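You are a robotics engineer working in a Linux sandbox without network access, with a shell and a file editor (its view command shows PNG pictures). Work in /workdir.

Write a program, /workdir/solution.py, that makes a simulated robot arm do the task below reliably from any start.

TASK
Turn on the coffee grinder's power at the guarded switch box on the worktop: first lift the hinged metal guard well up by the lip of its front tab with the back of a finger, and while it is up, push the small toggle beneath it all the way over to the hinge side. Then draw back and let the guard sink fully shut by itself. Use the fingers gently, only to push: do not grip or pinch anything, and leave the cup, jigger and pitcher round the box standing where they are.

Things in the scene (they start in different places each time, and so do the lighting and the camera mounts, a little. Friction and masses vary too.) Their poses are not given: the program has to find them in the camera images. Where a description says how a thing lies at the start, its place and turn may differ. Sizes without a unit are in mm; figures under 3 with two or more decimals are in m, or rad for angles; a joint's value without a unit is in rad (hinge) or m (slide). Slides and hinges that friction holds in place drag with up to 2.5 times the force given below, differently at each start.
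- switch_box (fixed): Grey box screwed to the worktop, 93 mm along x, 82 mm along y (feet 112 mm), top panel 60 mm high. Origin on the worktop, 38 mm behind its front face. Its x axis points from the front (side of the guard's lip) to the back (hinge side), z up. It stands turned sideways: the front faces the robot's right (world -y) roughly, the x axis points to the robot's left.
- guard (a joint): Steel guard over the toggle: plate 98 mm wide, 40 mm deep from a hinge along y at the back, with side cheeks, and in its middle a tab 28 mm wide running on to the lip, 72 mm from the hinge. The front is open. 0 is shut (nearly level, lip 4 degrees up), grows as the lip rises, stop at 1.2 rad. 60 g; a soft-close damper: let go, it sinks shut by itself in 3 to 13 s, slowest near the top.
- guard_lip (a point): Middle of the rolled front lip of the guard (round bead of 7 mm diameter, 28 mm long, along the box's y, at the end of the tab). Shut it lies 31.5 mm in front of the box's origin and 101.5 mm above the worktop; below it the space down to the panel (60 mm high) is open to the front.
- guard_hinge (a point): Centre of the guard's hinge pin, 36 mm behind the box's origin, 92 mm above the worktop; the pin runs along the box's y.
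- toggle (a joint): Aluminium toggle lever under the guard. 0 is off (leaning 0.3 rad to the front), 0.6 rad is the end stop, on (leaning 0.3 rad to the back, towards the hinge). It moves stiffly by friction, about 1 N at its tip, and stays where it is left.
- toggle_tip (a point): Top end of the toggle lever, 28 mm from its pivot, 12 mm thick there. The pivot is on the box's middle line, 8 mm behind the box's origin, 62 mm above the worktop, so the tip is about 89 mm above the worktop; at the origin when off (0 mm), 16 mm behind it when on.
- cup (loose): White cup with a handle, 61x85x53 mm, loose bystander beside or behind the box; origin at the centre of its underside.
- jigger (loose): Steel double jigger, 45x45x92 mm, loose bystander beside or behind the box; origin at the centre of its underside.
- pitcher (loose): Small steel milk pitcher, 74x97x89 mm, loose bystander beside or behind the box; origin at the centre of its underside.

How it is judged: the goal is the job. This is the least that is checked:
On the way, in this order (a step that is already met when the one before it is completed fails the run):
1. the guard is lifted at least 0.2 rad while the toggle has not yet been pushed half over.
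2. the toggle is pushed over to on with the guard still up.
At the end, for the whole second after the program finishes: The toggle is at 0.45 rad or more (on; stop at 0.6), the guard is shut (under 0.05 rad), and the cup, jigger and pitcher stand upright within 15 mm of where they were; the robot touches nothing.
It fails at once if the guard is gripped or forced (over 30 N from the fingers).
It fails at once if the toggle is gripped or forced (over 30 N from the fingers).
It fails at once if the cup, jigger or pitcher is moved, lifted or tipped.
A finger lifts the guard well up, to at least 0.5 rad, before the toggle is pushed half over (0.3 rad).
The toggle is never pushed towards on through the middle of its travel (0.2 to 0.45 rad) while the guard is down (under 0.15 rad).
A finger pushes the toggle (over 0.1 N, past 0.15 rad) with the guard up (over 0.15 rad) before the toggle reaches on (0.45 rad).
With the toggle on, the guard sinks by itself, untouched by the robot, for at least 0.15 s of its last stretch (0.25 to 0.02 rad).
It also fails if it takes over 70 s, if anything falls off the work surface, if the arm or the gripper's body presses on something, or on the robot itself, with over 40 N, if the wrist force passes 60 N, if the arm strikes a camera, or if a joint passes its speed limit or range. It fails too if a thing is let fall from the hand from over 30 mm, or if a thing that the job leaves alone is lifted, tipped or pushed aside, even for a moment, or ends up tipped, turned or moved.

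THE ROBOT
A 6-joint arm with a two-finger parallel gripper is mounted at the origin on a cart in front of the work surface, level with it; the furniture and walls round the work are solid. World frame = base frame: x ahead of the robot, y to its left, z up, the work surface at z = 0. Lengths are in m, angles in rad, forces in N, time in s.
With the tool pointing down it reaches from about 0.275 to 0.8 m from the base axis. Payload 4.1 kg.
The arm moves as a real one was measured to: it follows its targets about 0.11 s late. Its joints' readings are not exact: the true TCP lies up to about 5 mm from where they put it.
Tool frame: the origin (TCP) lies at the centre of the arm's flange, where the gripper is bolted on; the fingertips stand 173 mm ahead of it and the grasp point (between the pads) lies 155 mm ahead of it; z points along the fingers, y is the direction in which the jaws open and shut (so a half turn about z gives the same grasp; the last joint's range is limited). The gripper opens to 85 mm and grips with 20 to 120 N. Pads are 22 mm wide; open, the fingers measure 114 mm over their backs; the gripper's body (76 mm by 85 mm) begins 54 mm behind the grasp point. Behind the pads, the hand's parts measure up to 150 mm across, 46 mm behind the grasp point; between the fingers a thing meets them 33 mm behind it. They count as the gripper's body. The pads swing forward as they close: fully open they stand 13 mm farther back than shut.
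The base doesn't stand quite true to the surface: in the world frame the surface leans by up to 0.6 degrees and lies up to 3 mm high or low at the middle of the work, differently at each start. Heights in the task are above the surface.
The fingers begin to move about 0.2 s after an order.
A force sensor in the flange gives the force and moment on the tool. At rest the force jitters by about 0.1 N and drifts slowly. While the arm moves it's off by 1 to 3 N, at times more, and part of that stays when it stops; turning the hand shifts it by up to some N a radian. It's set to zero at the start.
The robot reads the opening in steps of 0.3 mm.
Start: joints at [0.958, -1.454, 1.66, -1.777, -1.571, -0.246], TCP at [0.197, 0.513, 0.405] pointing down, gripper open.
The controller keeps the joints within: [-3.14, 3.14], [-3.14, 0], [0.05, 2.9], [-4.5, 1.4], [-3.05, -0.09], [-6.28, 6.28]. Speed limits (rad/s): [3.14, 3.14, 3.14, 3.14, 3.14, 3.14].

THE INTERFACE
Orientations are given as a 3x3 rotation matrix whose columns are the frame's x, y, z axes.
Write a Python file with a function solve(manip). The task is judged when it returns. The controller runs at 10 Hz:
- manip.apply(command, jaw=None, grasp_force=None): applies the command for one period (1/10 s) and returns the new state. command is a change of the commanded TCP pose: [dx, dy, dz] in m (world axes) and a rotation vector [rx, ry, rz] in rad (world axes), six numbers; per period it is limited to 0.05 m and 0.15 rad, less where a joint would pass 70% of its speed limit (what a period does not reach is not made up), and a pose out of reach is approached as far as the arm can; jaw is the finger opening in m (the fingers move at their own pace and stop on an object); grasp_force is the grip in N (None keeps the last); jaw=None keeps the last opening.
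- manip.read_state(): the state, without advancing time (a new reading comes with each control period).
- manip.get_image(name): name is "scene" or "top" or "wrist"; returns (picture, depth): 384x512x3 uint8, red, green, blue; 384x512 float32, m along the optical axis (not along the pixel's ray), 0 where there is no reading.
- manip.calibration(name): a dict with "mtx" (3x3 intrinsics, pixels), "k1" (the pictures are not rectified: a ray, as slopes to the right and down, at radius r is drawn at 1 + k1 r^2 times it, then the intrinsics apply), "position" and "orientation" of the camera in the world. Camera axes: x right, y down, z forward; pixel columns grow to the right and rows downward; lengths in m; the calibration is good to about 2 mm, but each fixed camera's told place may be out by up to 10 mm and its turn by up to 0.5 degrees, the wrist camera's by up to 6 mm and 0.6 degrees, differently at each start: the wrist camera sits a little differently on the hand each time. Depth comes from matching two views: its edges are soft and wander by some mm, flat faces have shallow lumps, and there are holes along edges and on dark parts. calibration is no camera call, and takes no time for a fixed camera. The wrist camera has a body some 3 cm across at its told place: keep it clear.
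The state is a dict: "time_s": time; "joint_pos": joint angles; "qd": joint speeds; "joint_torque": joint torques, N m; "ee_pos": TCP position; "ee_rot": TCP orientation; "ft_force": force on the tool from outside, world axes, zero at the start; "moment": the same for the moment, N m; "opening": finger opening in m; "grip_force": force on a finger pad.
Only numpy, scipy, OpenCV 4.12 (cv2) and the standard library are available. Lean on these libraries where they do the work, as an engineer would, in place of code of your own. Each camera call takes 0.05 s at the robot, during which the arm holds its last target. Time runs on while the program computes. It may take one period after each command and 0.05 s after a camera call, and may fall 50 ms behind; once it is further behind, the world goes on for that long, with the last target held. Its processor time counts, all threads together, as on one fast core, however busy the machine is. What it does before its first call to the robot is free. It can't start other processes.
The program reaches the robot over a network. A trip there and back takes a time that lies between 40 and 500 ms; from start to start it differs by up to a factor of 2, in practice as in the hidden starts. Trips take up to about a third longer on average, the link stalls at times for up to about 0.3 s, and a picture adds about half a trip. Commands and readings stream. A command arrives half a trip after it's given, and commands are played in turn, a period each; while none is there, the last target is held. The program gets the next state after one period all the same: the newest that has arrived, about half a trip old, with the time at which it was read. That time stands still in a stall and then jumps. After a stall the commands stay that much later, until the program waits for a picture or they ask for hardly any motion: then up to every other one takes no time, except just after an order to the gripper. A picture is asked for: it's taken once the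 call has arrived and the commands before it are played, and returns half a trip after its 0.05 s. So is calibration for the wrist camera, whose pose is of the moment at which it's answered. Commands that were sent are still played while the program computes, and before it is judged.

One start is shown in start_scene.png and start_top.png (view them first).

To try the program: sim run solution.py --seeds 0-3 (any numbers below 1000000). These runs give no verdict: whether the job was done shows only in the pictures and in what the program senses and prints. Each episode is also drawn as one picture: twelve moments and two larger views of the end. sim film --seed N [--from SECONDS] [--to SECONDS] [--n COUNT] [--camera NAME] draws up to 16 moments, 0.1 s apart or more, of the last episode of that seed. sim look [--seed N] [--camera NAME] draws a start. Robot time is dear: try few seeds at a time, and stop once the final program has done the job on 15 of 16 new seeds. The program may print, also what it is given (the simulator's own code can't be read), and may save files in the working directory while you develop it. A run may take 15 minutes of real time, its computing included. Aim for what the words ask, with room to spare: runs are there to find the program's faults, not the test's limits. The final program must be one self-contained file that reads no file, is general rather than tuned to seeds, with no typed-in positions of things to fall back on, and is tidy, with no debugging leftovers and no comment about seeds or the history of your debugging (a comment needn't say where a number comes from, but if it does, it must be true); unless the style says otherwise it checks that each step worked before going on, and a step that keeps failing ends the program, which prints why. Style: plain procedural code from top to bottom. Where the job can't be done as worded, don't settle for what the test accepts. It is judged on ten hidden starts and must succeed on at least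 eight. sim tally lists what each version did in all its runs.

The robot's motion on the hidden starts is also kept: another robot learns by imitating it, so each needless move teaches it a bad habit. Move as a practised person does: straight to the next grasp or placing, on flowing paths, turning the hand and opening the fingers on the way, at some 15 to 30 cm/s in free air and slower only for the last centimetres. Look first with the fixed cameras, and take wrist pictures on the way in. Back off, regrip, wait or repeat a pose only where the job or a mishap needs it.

View /workdir/start_scene.png

View /workdir/start_top.png

```bash
cd /workdir; ls -la; sim --help; sim run --help; sim look --help; sim film --help; nproc; python3 -c "import matplotlib; print(matplotlib.__version__)"
```

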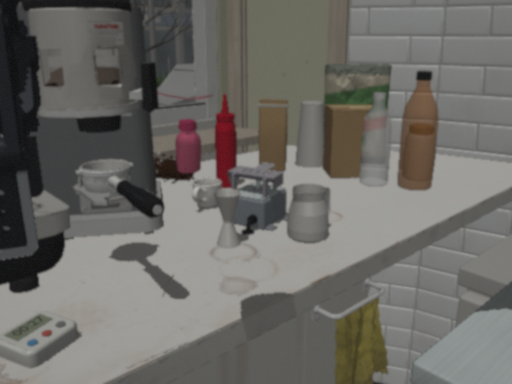

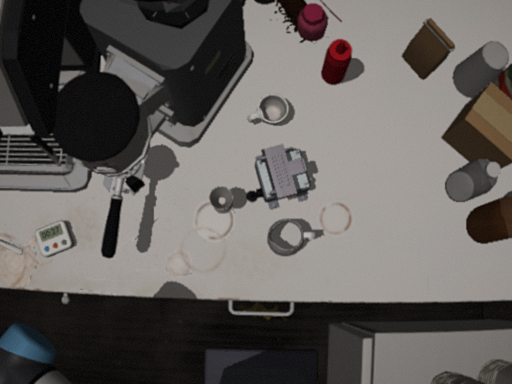

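```text
total 540
drwxr-xr-x  3 agent agent   4096 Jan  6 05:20 .
drwxr-xr-x 23 root  root    4096 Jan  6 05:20 ..
drwxr-xr-x  2 agent agent   4096 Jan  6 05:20 pics
-rw-r--r--  1 agent agent 233409 Jan  1  1970 start_scene.png
-rw-r--r--  1 agent agent 307052 Jan  1  1970 start_top.png
usage: sim [-h] {run,look,film,tally} ...

positional arguments:
  {run,look,film,tally}

options:
  -h, --help            show this help message and exit
usage: sim run [-h] [--seeds SEEDS] [--film] program

positional arguments:
  program

options:
  -h, --help     show this help message and exit
  --seeds SEEDS
  --film
usage: sim look [-h] [--seed SEED] [--camera CAMERA]

options:
  -h, --help       show this help message and exit
  --seed SEED
  --camera CAMERA
usage: sim film [-h] [--seed SEED] [--from START] [--to STOP] [--n N]
                [--camera CAMERA]

options:
  -h, --help       show this help message and exit
  --seed SEED
  --from START
  --to STOP
  --n N
  --camera CAMERA
4
Traceback (most recent call last):
  File "<string>", line 1, in <module>
    import matplotlib; print(matplotlib.__version__)
    ^^^^^^^^^^^^^^^^^
ModuleNotFoundError: No module named 'matplotlib'
```

```bash
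cd /workdir; mkdir -p d; cat > cap.py <<'E'
import numpy as np, pickle, time, os
def solve(manip):
    out={}
    s=manip.read_state(); out['s']=s
    for n in ['scene','top','wrist']:
        out[n]=(manip.get_image(n),manip.calibration(n))
        print(n,manip.read_state()['time_s'])
    k=len(os.listdir('/workdir/d'))
    print(s,[out[n][1] for n in ['scene','top','wrist']])
    pickle.dump(out,open('/workdir/d/cap_%d.pkl'%(time.time()*1000),'wb'))
E
sim run cap.py --seeds 0-5; ls d pics
```

```text
seed 0: ran (2.03 s)
  peaks (forces smoothed over 0.04 s; joint_speed as a share of its limit): {'wrist_N': 0.02, 'joint_speed': 0.0}
  printed:
    scene 0.15
    top 0.375
    wrist 0.6833
    {'time_s': 0.0, 'joint_pos': array([ 0.957876, -1.453512,  1.660056, -1.777284, -1.5708  , -0.246168]), 'qd': array([ 4.35708742e-04, -6.54141429e-05, -1.28733990e-04, -9.46947136e-04,
            1.56265284e-04, -3.63348868e-04]), 'joint_torque': array([-1.53253407e-02, -2.81782459e+01, -2.26248601e+01, -2.51835367e+00,
           -1.29186894e-02,  6.26203561e-03]), 'ee_pos': array([0.19723177, 0.51338578, 0.40468384]), 'ee_rot': array([[ 3.58585635e-01,  9.33496835e-01, -2.93978989e-05],
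           [ 9.33496834e-01, -3.58585636e-01, -4.81867596e-05],
           [-5.55238518e-05, -1.01637658e-05, -9.99999998e-01]]), 'ft_force': array([0., 0., 0.]), 'moment': array([-5.11077288e-05, -7.19102072e-04,  4.34992322e-04]), 'grip_force': 0.0, 'opening': 0.085412} [{'mtx': array([[483.97631321,   0.        , 258.29672341],
           [  0.        , 483.97631321, 189.04621282],
           [  0.        ,   0.        ,   1.        ]]), 'k1': -0.040719338492025775, 'position': array([-0.08100892,  0.56619978,  0.31396923]), 'orientation': array([[-0.67154089, -0.17792825,  0.7192874 ],
           [-0.74030943,  0.20201679, -0.6411951 ],
           [-0.03122141, -0.96308398, -0.2673845 ]])}, {'mtx': array([[696.07098106,   0.        , 254.58107405],
           [  0.        , 696.07098106, 191.1267983 ],
           [  0.        ,   0.        ,   1.        ]]), 'k1': -0.40064956384739153, 'position': array([0.3940046 , 0.04844524, 1.39411536]), 'orientation': array([[-2.04640060e-04, -9.91054437e-01,  1.33458085e-01],
           [-9.99992554e-01,  7.17089017e-04,  3.79172020e-03],
           [-3.85350246e-03, -1.33456315e-01, -9.91047205e-01]])}, {'mtx': array([[357.35766467,   0.        , 250.35850793],
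           [  0.        , 357.35766467, 187.8905688 ],
           [  0.        ,   0.        ,   1.        ]]), 'k1': -0.08495994900055737, 'position': array([0.23529305, 0.57064202, 0.3734682 ]), 'orientation': array([[ 9.33148846e-01, -3.46589651e-01, -9.54402752e-02],
           [-3.59490184e-01, -8.99514369e-01, -2.48275469e-01],
           [ 1.99809290e-04,  2.65987810e-01, -9.63976372e-01]])}]
seed 1: ran (2.09 s)
  peaks (forces smoothed over 0.04 s; joint_speed as a share of its limit): {'wrist_N': 0.02, 'joint_speed': 0.0}
  printed:
    scene 0.1667
    top 0.375
    wrist 0.7417
    {'time_s': 0.0, 'joint_pos': array([ 0.9579  , -1.453488,  1.660008, -1.77732 , -1.570788, -0.246084]), 'qd': array([-3.47871651e-05,  2.41096876e-04, -4.56881137e-04, -1.84014174e-04,
            1.03264229e-03,  5.22413675e-04]), 'joint_torque': array([-2.55748799e-01, -2.78239315e+01, -2.26740810e+01, -2.53169892e+00,
           -4.20271707e-04,  1.48692897e-02]), 'ee_pos': array([0.19722885, 0.51340597, 0.40469786]), 'ee_rot': array([[ 3.58641645e-01,  9.33475319e-01, -4.69822550e-06],
           [ 9.33475319e-01, -3.58641645e-01,  7.79452540e-06],
           [ 5.59101776e-06, -7.18111895e-06, -1.00000000e+00]]), 'ft_force': array([0., 0., 0.]), 'moment': array([0.0083348 , 0.00555621, 0.00314065]), 'grip_force': 0.0, 'opening': 0.085412} [{'mtx': array([[483.97631321,   0.        , 258.29672341],
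           [  0.        , 483.97631321, 189.04621282],
           [  0.        ,   0.        ,   1.        ]]), 'k1': -0.040719338492025775, 'position': array([-0.06060059,  0.58766109,  0.31177029]), 'orientation': array([[-0.64139164, -0.20916173,  0.73815184],
           [-0.76721293,  0.17616266, -0.61672606],
           [-0.0010393 , -0.96188257, -0.27346084]])}, {'mtx': array([[696.07098106,   0.        , 254.58107405],
           [  0.        , 696.07098106, 191.1267983 ],
           [  0.        ,   0.        ,   1.        ]]), 'k1': -0.40064956384739153, 'position': array([0.40005365, 0.0477819 , 1.38488921]), 'orientation': array([[-0.01904119, -0.99467078,  0.10132852],
           [-0.99981528,  0.01867795, -0.00453236],
           [ 0.0026156 , -0.1013961 , -0.9948427 ]])}, {'mtx': array([[357.35766467,   0.        , 250.35850793],
           [  0.        , 357.35766467, 187.8905688 ],
           [  0.        ,   0.        ,   1.        ]]), 'k1': -0.08495994900055737, 'position': array([0.23529057, 0.57064319, 0.37346557]), 'orientation': array([[ 9.33148852e-01, -3.46589614e-01, -9.54403496e-02],
           [-3.59490168e-01, -8.99514347e-01, -2.48275570e-01],
           [ 1.99770369e-04,  2.65987931e-01, -9.63976338e-01]])}]
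seed 2: ran (2.0 s)
  peaks (forces smoothed over 0.04 s; joint_speed as a share of its limit): {'wrist_N': 0.04, 'joint_speed': 0.0}
  printed:
    scene 0.15
    top 0.3583
    wrist 0.65
    {'time_s': 0.0, 'joint_pos': array([ 0.957948, -1.453488,  1.660032, -1.777296, -1.570824, -0.24606 ]), 'qd': array([-0.0003899 , -0.00039994,  0.00108844, -0.00012797,  0.00034499,
           -0.00083011]), 'joint_torque': array([ 4.48280258e-02, -2.82993073e+01, -2.26120882e+01, -2.51489179e+00,
           -1.01494362e-02, -1.14505364e-02]), 'ee_pos': array([0.19720328, 0.51340786, 0.40468385]), 'ee_rot': array([[ 3.58619241e-01,  9.33483926e-01, -2.85972069e-06],
           [ 9.33483925e-01, -3.58619240e-01, -5.21775145e-05],
           [-4.97324220e-05,  1.60423573e-05, -9.99999999e-01]]), 'ft_force': array([0., 0., 0.]), 'moment': array([-0.00012795,  0.00121086,  0.00091311]), 'grip_force': 0.0, 'opening': 0.085412} [{'mtx': array([[483.97631321,   0.        , 258.29672341],
           [  0.        , 483.97631321, 189.04621282],
           [  0.        ,   0.        ,   1.        ]]), 'k1': -0.040719338492025775, 'position': array([-0.08756219,  0.56868583,  0.31482197]), 'orientation': array([[-0.65311434, -0.20648447,  0.72856422],
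           [-0.75722878,  0.18671803, -0.62589212],
           [-0.00679907, -0.96046892, -0.27830421]])}, {'mtx': array([[696.07098106,   0.        , 254.58107405],
           [  0.        , 696.07098106, 191.1267983 ],
           [  0.        ,   0.        ,   1.        ]]), 'k1': -0.40064956384739153, 'position': array([0.37587865, 0.02775817, 1.41606112]), 'orientation': array([[-0.02983192, -0.99058532,  0.13360682],
           [-0.99944666,  0.03152837,  0.01059926],
           [-0.01471188, -0.13321669, -0.99097774]])}, {'mtx': array([[357.35766467,   0.        , 250.35850793],
           [  0.        , 357.35766467, 187.8905688 ],
           [  0.        ,   0.        ,   1.        ]]), 'k1': -0.08495994900055737, 'position': array([0.23529001, 0.57064521, 0.37346329]), 'orientation': array([[ 9.33148894e-01, -3.46589471e-01, -9.54404498e-02],
           [-3.59490057e-01, -8.99514370e-01, -2.48275646e-01],
           [ 1.99668825e-04,  2.65988038e-01, -9.63976309e-01]])}]
seed 3: ran (2.09 s)
  peaks (forces smoothed over 0.04 s; joint_speed as a share of its limit): {'wrist_N': 0.02, 'joint_speed': 0.0}
  printed:
    scene 0.1667
    top 0.3833
    wrist 0.725
    {'time_s': 0.0, 'joint_pos': array([ 0.957924, -1.453488,  1.659996, -1.777296, -1.570752, -0.246096]), 'qd': array([-0.00018876,  0.00037293,  0.00046464,  0.0004584 ,  0.00032706,
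           -0.00027596]), 'joint_torque': array([ 3.04977046e-01, -2.83744504e+01, -2.26067027e+01, -2.49483365e+00,
            1.19862737e-02, -2.27766466e-03]), 'ee_pos': array([0.19721345, 0.51341258, 0.40470126]), 'ee_rot': array([[ 3.58608040e-01,  9.33488228e-01, -4.10490156e-05],
           [ 9.33488229e-01, -3.58608039e-01,  1.86863206e-05],
           [ 2.72295330e-06, -4.50198377e-05, -9.99999999e-01]]), 'ft_force': array([0., 0., 0.]), 'moment': array([-0.00656153,  0.00102772,  0.00500202]), 'grip_force': 0.0, 'opening': 0.085412} [{'mtx': array([[483.97631321,   0.        , 258.29672341],
           [  0.        , 483.97631321, 189.04621282],
           [  0.        ,   0.        ,   1.        ]]), 'k1': -0.040719338492025775, 'position': array([-0.079262  ,  0.58254003,  0.31031822]), 'orientation': array([[-0.63901155, -0.20504228,  0.74136489],
           [-0.76904884,  0.15138135, -0.62100529],
           [ 0.01510352, -0.96697536, -0.25442196]])}, {'mtx': array([[696.07098106,   0.        , 254.58107405],
           [  0.        , 696.07098106, 191.1267983 ],
           [  0.        ,   0.        ,   1.        ]]), 'k1': -0.40064956384739153, 'position': array([0.37916783, 0.03335259, 1.40701701]), 'orientation': array([[-0.01224771, -0.99186419,  0.12670996],
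           [-0.99991321,  0.01276407,  0.00326395],
           [-0.00485473, -0.12665899, -0.99193444]])}, {'mtx': array([[357.35766467,   0.        , 250.35850793],
           [  0.        , 357.35766467, 187.8905688 ],
           [  0.        ,   0.        ,   1.        ]]), 'k1': -0.08495994900055737, 'position': array([0.23529265, 0.57064365, 0.37346644]), 'orientation': array([[ 9.33148815e-01, -3.46589703e-01, -9.54403807e-02],
           [-3.59490262e-01, -8.99514282e-01, -2.48275668e-01],
           [ 1.99804650e-04,  2.65988033e-01, -9.63976310e-01]])}]
seed 4: ran (1.87 s)
  peaks (forces smoothed over 0.04 s; joint_speed as a share of its limit): {'wrist_N': 0.02, 'joint_speed': 0.0}
  printed:
    scene 0.1333
    top 0.2833
    wrist 0.5333
    {'time_s': 0.0, 'joint_pos': array([ 0.957912, -1.453488,  1.66002 , -1.777272, -1.570788, -0.246108]), 'qd': array([-2.12323802e-04, -5.11086190e-05, -4.30304247e-04, -3.78127930e-04,
           -6.78296959e-04,  3.61579852e-04]), 'joint_torque': array([-1.81369692e-01, -2.78651496e+01, -2.26844397e+01, -2.52754742e+00,
           -2.64018648e-02, -8.61370800e-03]), 'ee_pos': array([0.19721869, 0.51340264, 0.40468725]), 'ee_rot': array([[ 3.58608039e-01,  9.33488229e-01, -3.92120714e-05],
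           [ 9.33488228e-01, -3.58608040e-01, -4.12850674e-05],
           [-5.26008885e-05, -2.17988500e-05, -9.99999998e-01]]), 'ft_force': array([0., 0., 0.]), 'moment': array([ 0.00116396, -0.002177  ,  0.01018729]), 'grip_force': 0.0, 'opening': 0.085412} [{'mtx': array([[483.97631321,   0.        , 258.29672341],
           [  0.        , 483.97631321, 189.04621282],
           [  0.        ,   0.        ,   1.        ]]), 'k1': -0.040719338492025775, 'position': array([-0.0681146 ,  0.59363203,  0.33799298]), 'orientation': array([[-0.65578425, -0.22916024,  0.71932788],
           [-0.75481729,  0.1812711 , -0.63039008],
           [ 0.01406699, -0.95636101, -0.29184884]])}, {'mtx': array([[696.07098106,   0.        , 254.58107405],
           [  0.        , 696.07098106, 191.1267983 ],
           [  0.        ,   0.        ,   1.        ]]), 'k1': -0.40064956384739153, 'position': array([0.39970875, 0.04708461, 1.38244559]), 'orientation': array([[-0.03531698, -0.99091669,  0.12975678],
           [-0.99935886,  0.03425343, -0.01041981],
           [ 0.00588055, -0.13004158, -0.9914911 ]])}, {'mtx': array([[357.35766467,   0.        , 250.35850793],
           [  0.        , 357.35766467, 187.8905688 ],
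           [  0.        ,   0.        ,   1.        ]]), 'k1': -0.08495994900055737, 'position': array([0.23528961, 0.57064258, 0.37346533]), 'orientation': array([[ 9.33148800e-01, -3.46589733e-01, -9.54404208e-02],
           [-3.59490302e-01, -8.99514306e-01, -2.48275525e-01],
           [ 1.99724062e-04,  2.65987914e-01, -9.63976343e-01]])}]
seed 5: ran (1.8 s)
  peaks (forces smoothed over 0.04 s; joint_speed as a share of its limit): {'wrist_N': 0.02, 'joint_speed': 0.0}
  printed:
    scene 0.1083
    top 0.2583
    wrist 0.475
    {'time_s': 0.0, 'joint_pos': array([ 0.957924, -1.453512,  1.660008, -1.777344, -1.570776, -0.246144]), 'qd': array([ 0.0003116 ,  0.00066986, -0.00107686,  0.00011324, -0.00026436,
            0.00024936]), 'joint_torque': array([-2.38739476e-02, -2.83500106e+01, -2.26294445e+01, -2.50083549e+00,
           -3.26959651e-02,  7.40153248e-03]), 'ee_pos': array([0.19721359, 0.51340861, 0.40471306]), 'ee_rot': array([[ 3.58563231e-01,  9.33505442e-01,  1.30961281e-05],
           [ 9.33505440e-01, -3.58563231e-01,  5.39610058e-05],
           [ 5.50686825e-05, -7.12312579e-06, -9.99999998e-01]]), 'ft_force': array([0., 0., 0.]), 'moment': array([-0.00980415, -0.00344823, -0.00083643]), 'grip_force': 0.0, 'opening': 0.085412} [{'mtx': array([[483.97631321,   0.        , 258.29672341],
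           [  0.        , 483.97631321, 189.04621282],
           [  0.        ,   0.        ,   1.        ]]), 'k1': -0.040719338492025775, 'position': array([-0.07219518,  0.59546739,  0.31188639]), 'orientation': array([[-0.64115111, -0.17063338,  0.74820418],
           [-0.76724185,  0.16321606, -0.62024226],
           [-0.0162849 , -0.97172258, -0.23556322]])}, {'mtx': array([[696.07098106,   0.        , 254.58107405],
           [  0.        , 696.07098106, 191.1267983 ],
           [  0.        ,   0.        ,   1.        ]]), 'k1': -0.40064956384739153, 'position': array([0.36754071, 0.03199971, 1.40887498]), 'orientation': array([[-0.02243851, -0.98962222,  0.14193091],
           [-0.99972199,  0.02323911,  0.0039855 ],
           [-0.00724249, -0.14180203, -0.98986854]])}, {'mtx': array([[357.35766467,   0.        , 250.35850793],
           [  0.        , 357.35766467, 187.8905688 ],
           [  0.        ,   0.        ,   1.        ]]), 'k1': -0.08495994900055737, 'position': array([0.23529177, 0.57064469, 0.37346499]), 'orientation': array([[ 9.33148842e-01, -3.46589638e-01, -9.54403541e-02],
           [-3.59490192e-01, -8.99514336e-01, -2.48275575e-01],
           [ 1.99774960e-04,  2.65987937e-01, -9.63976337e-01]])}]
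6 run
d:
cap_1799212881410.pkl
cap_1799212881709.pkl
cap_1799212881781.pkl
cap_1799212887663.pkl
cap_1799212887920.pkl

pics:
```

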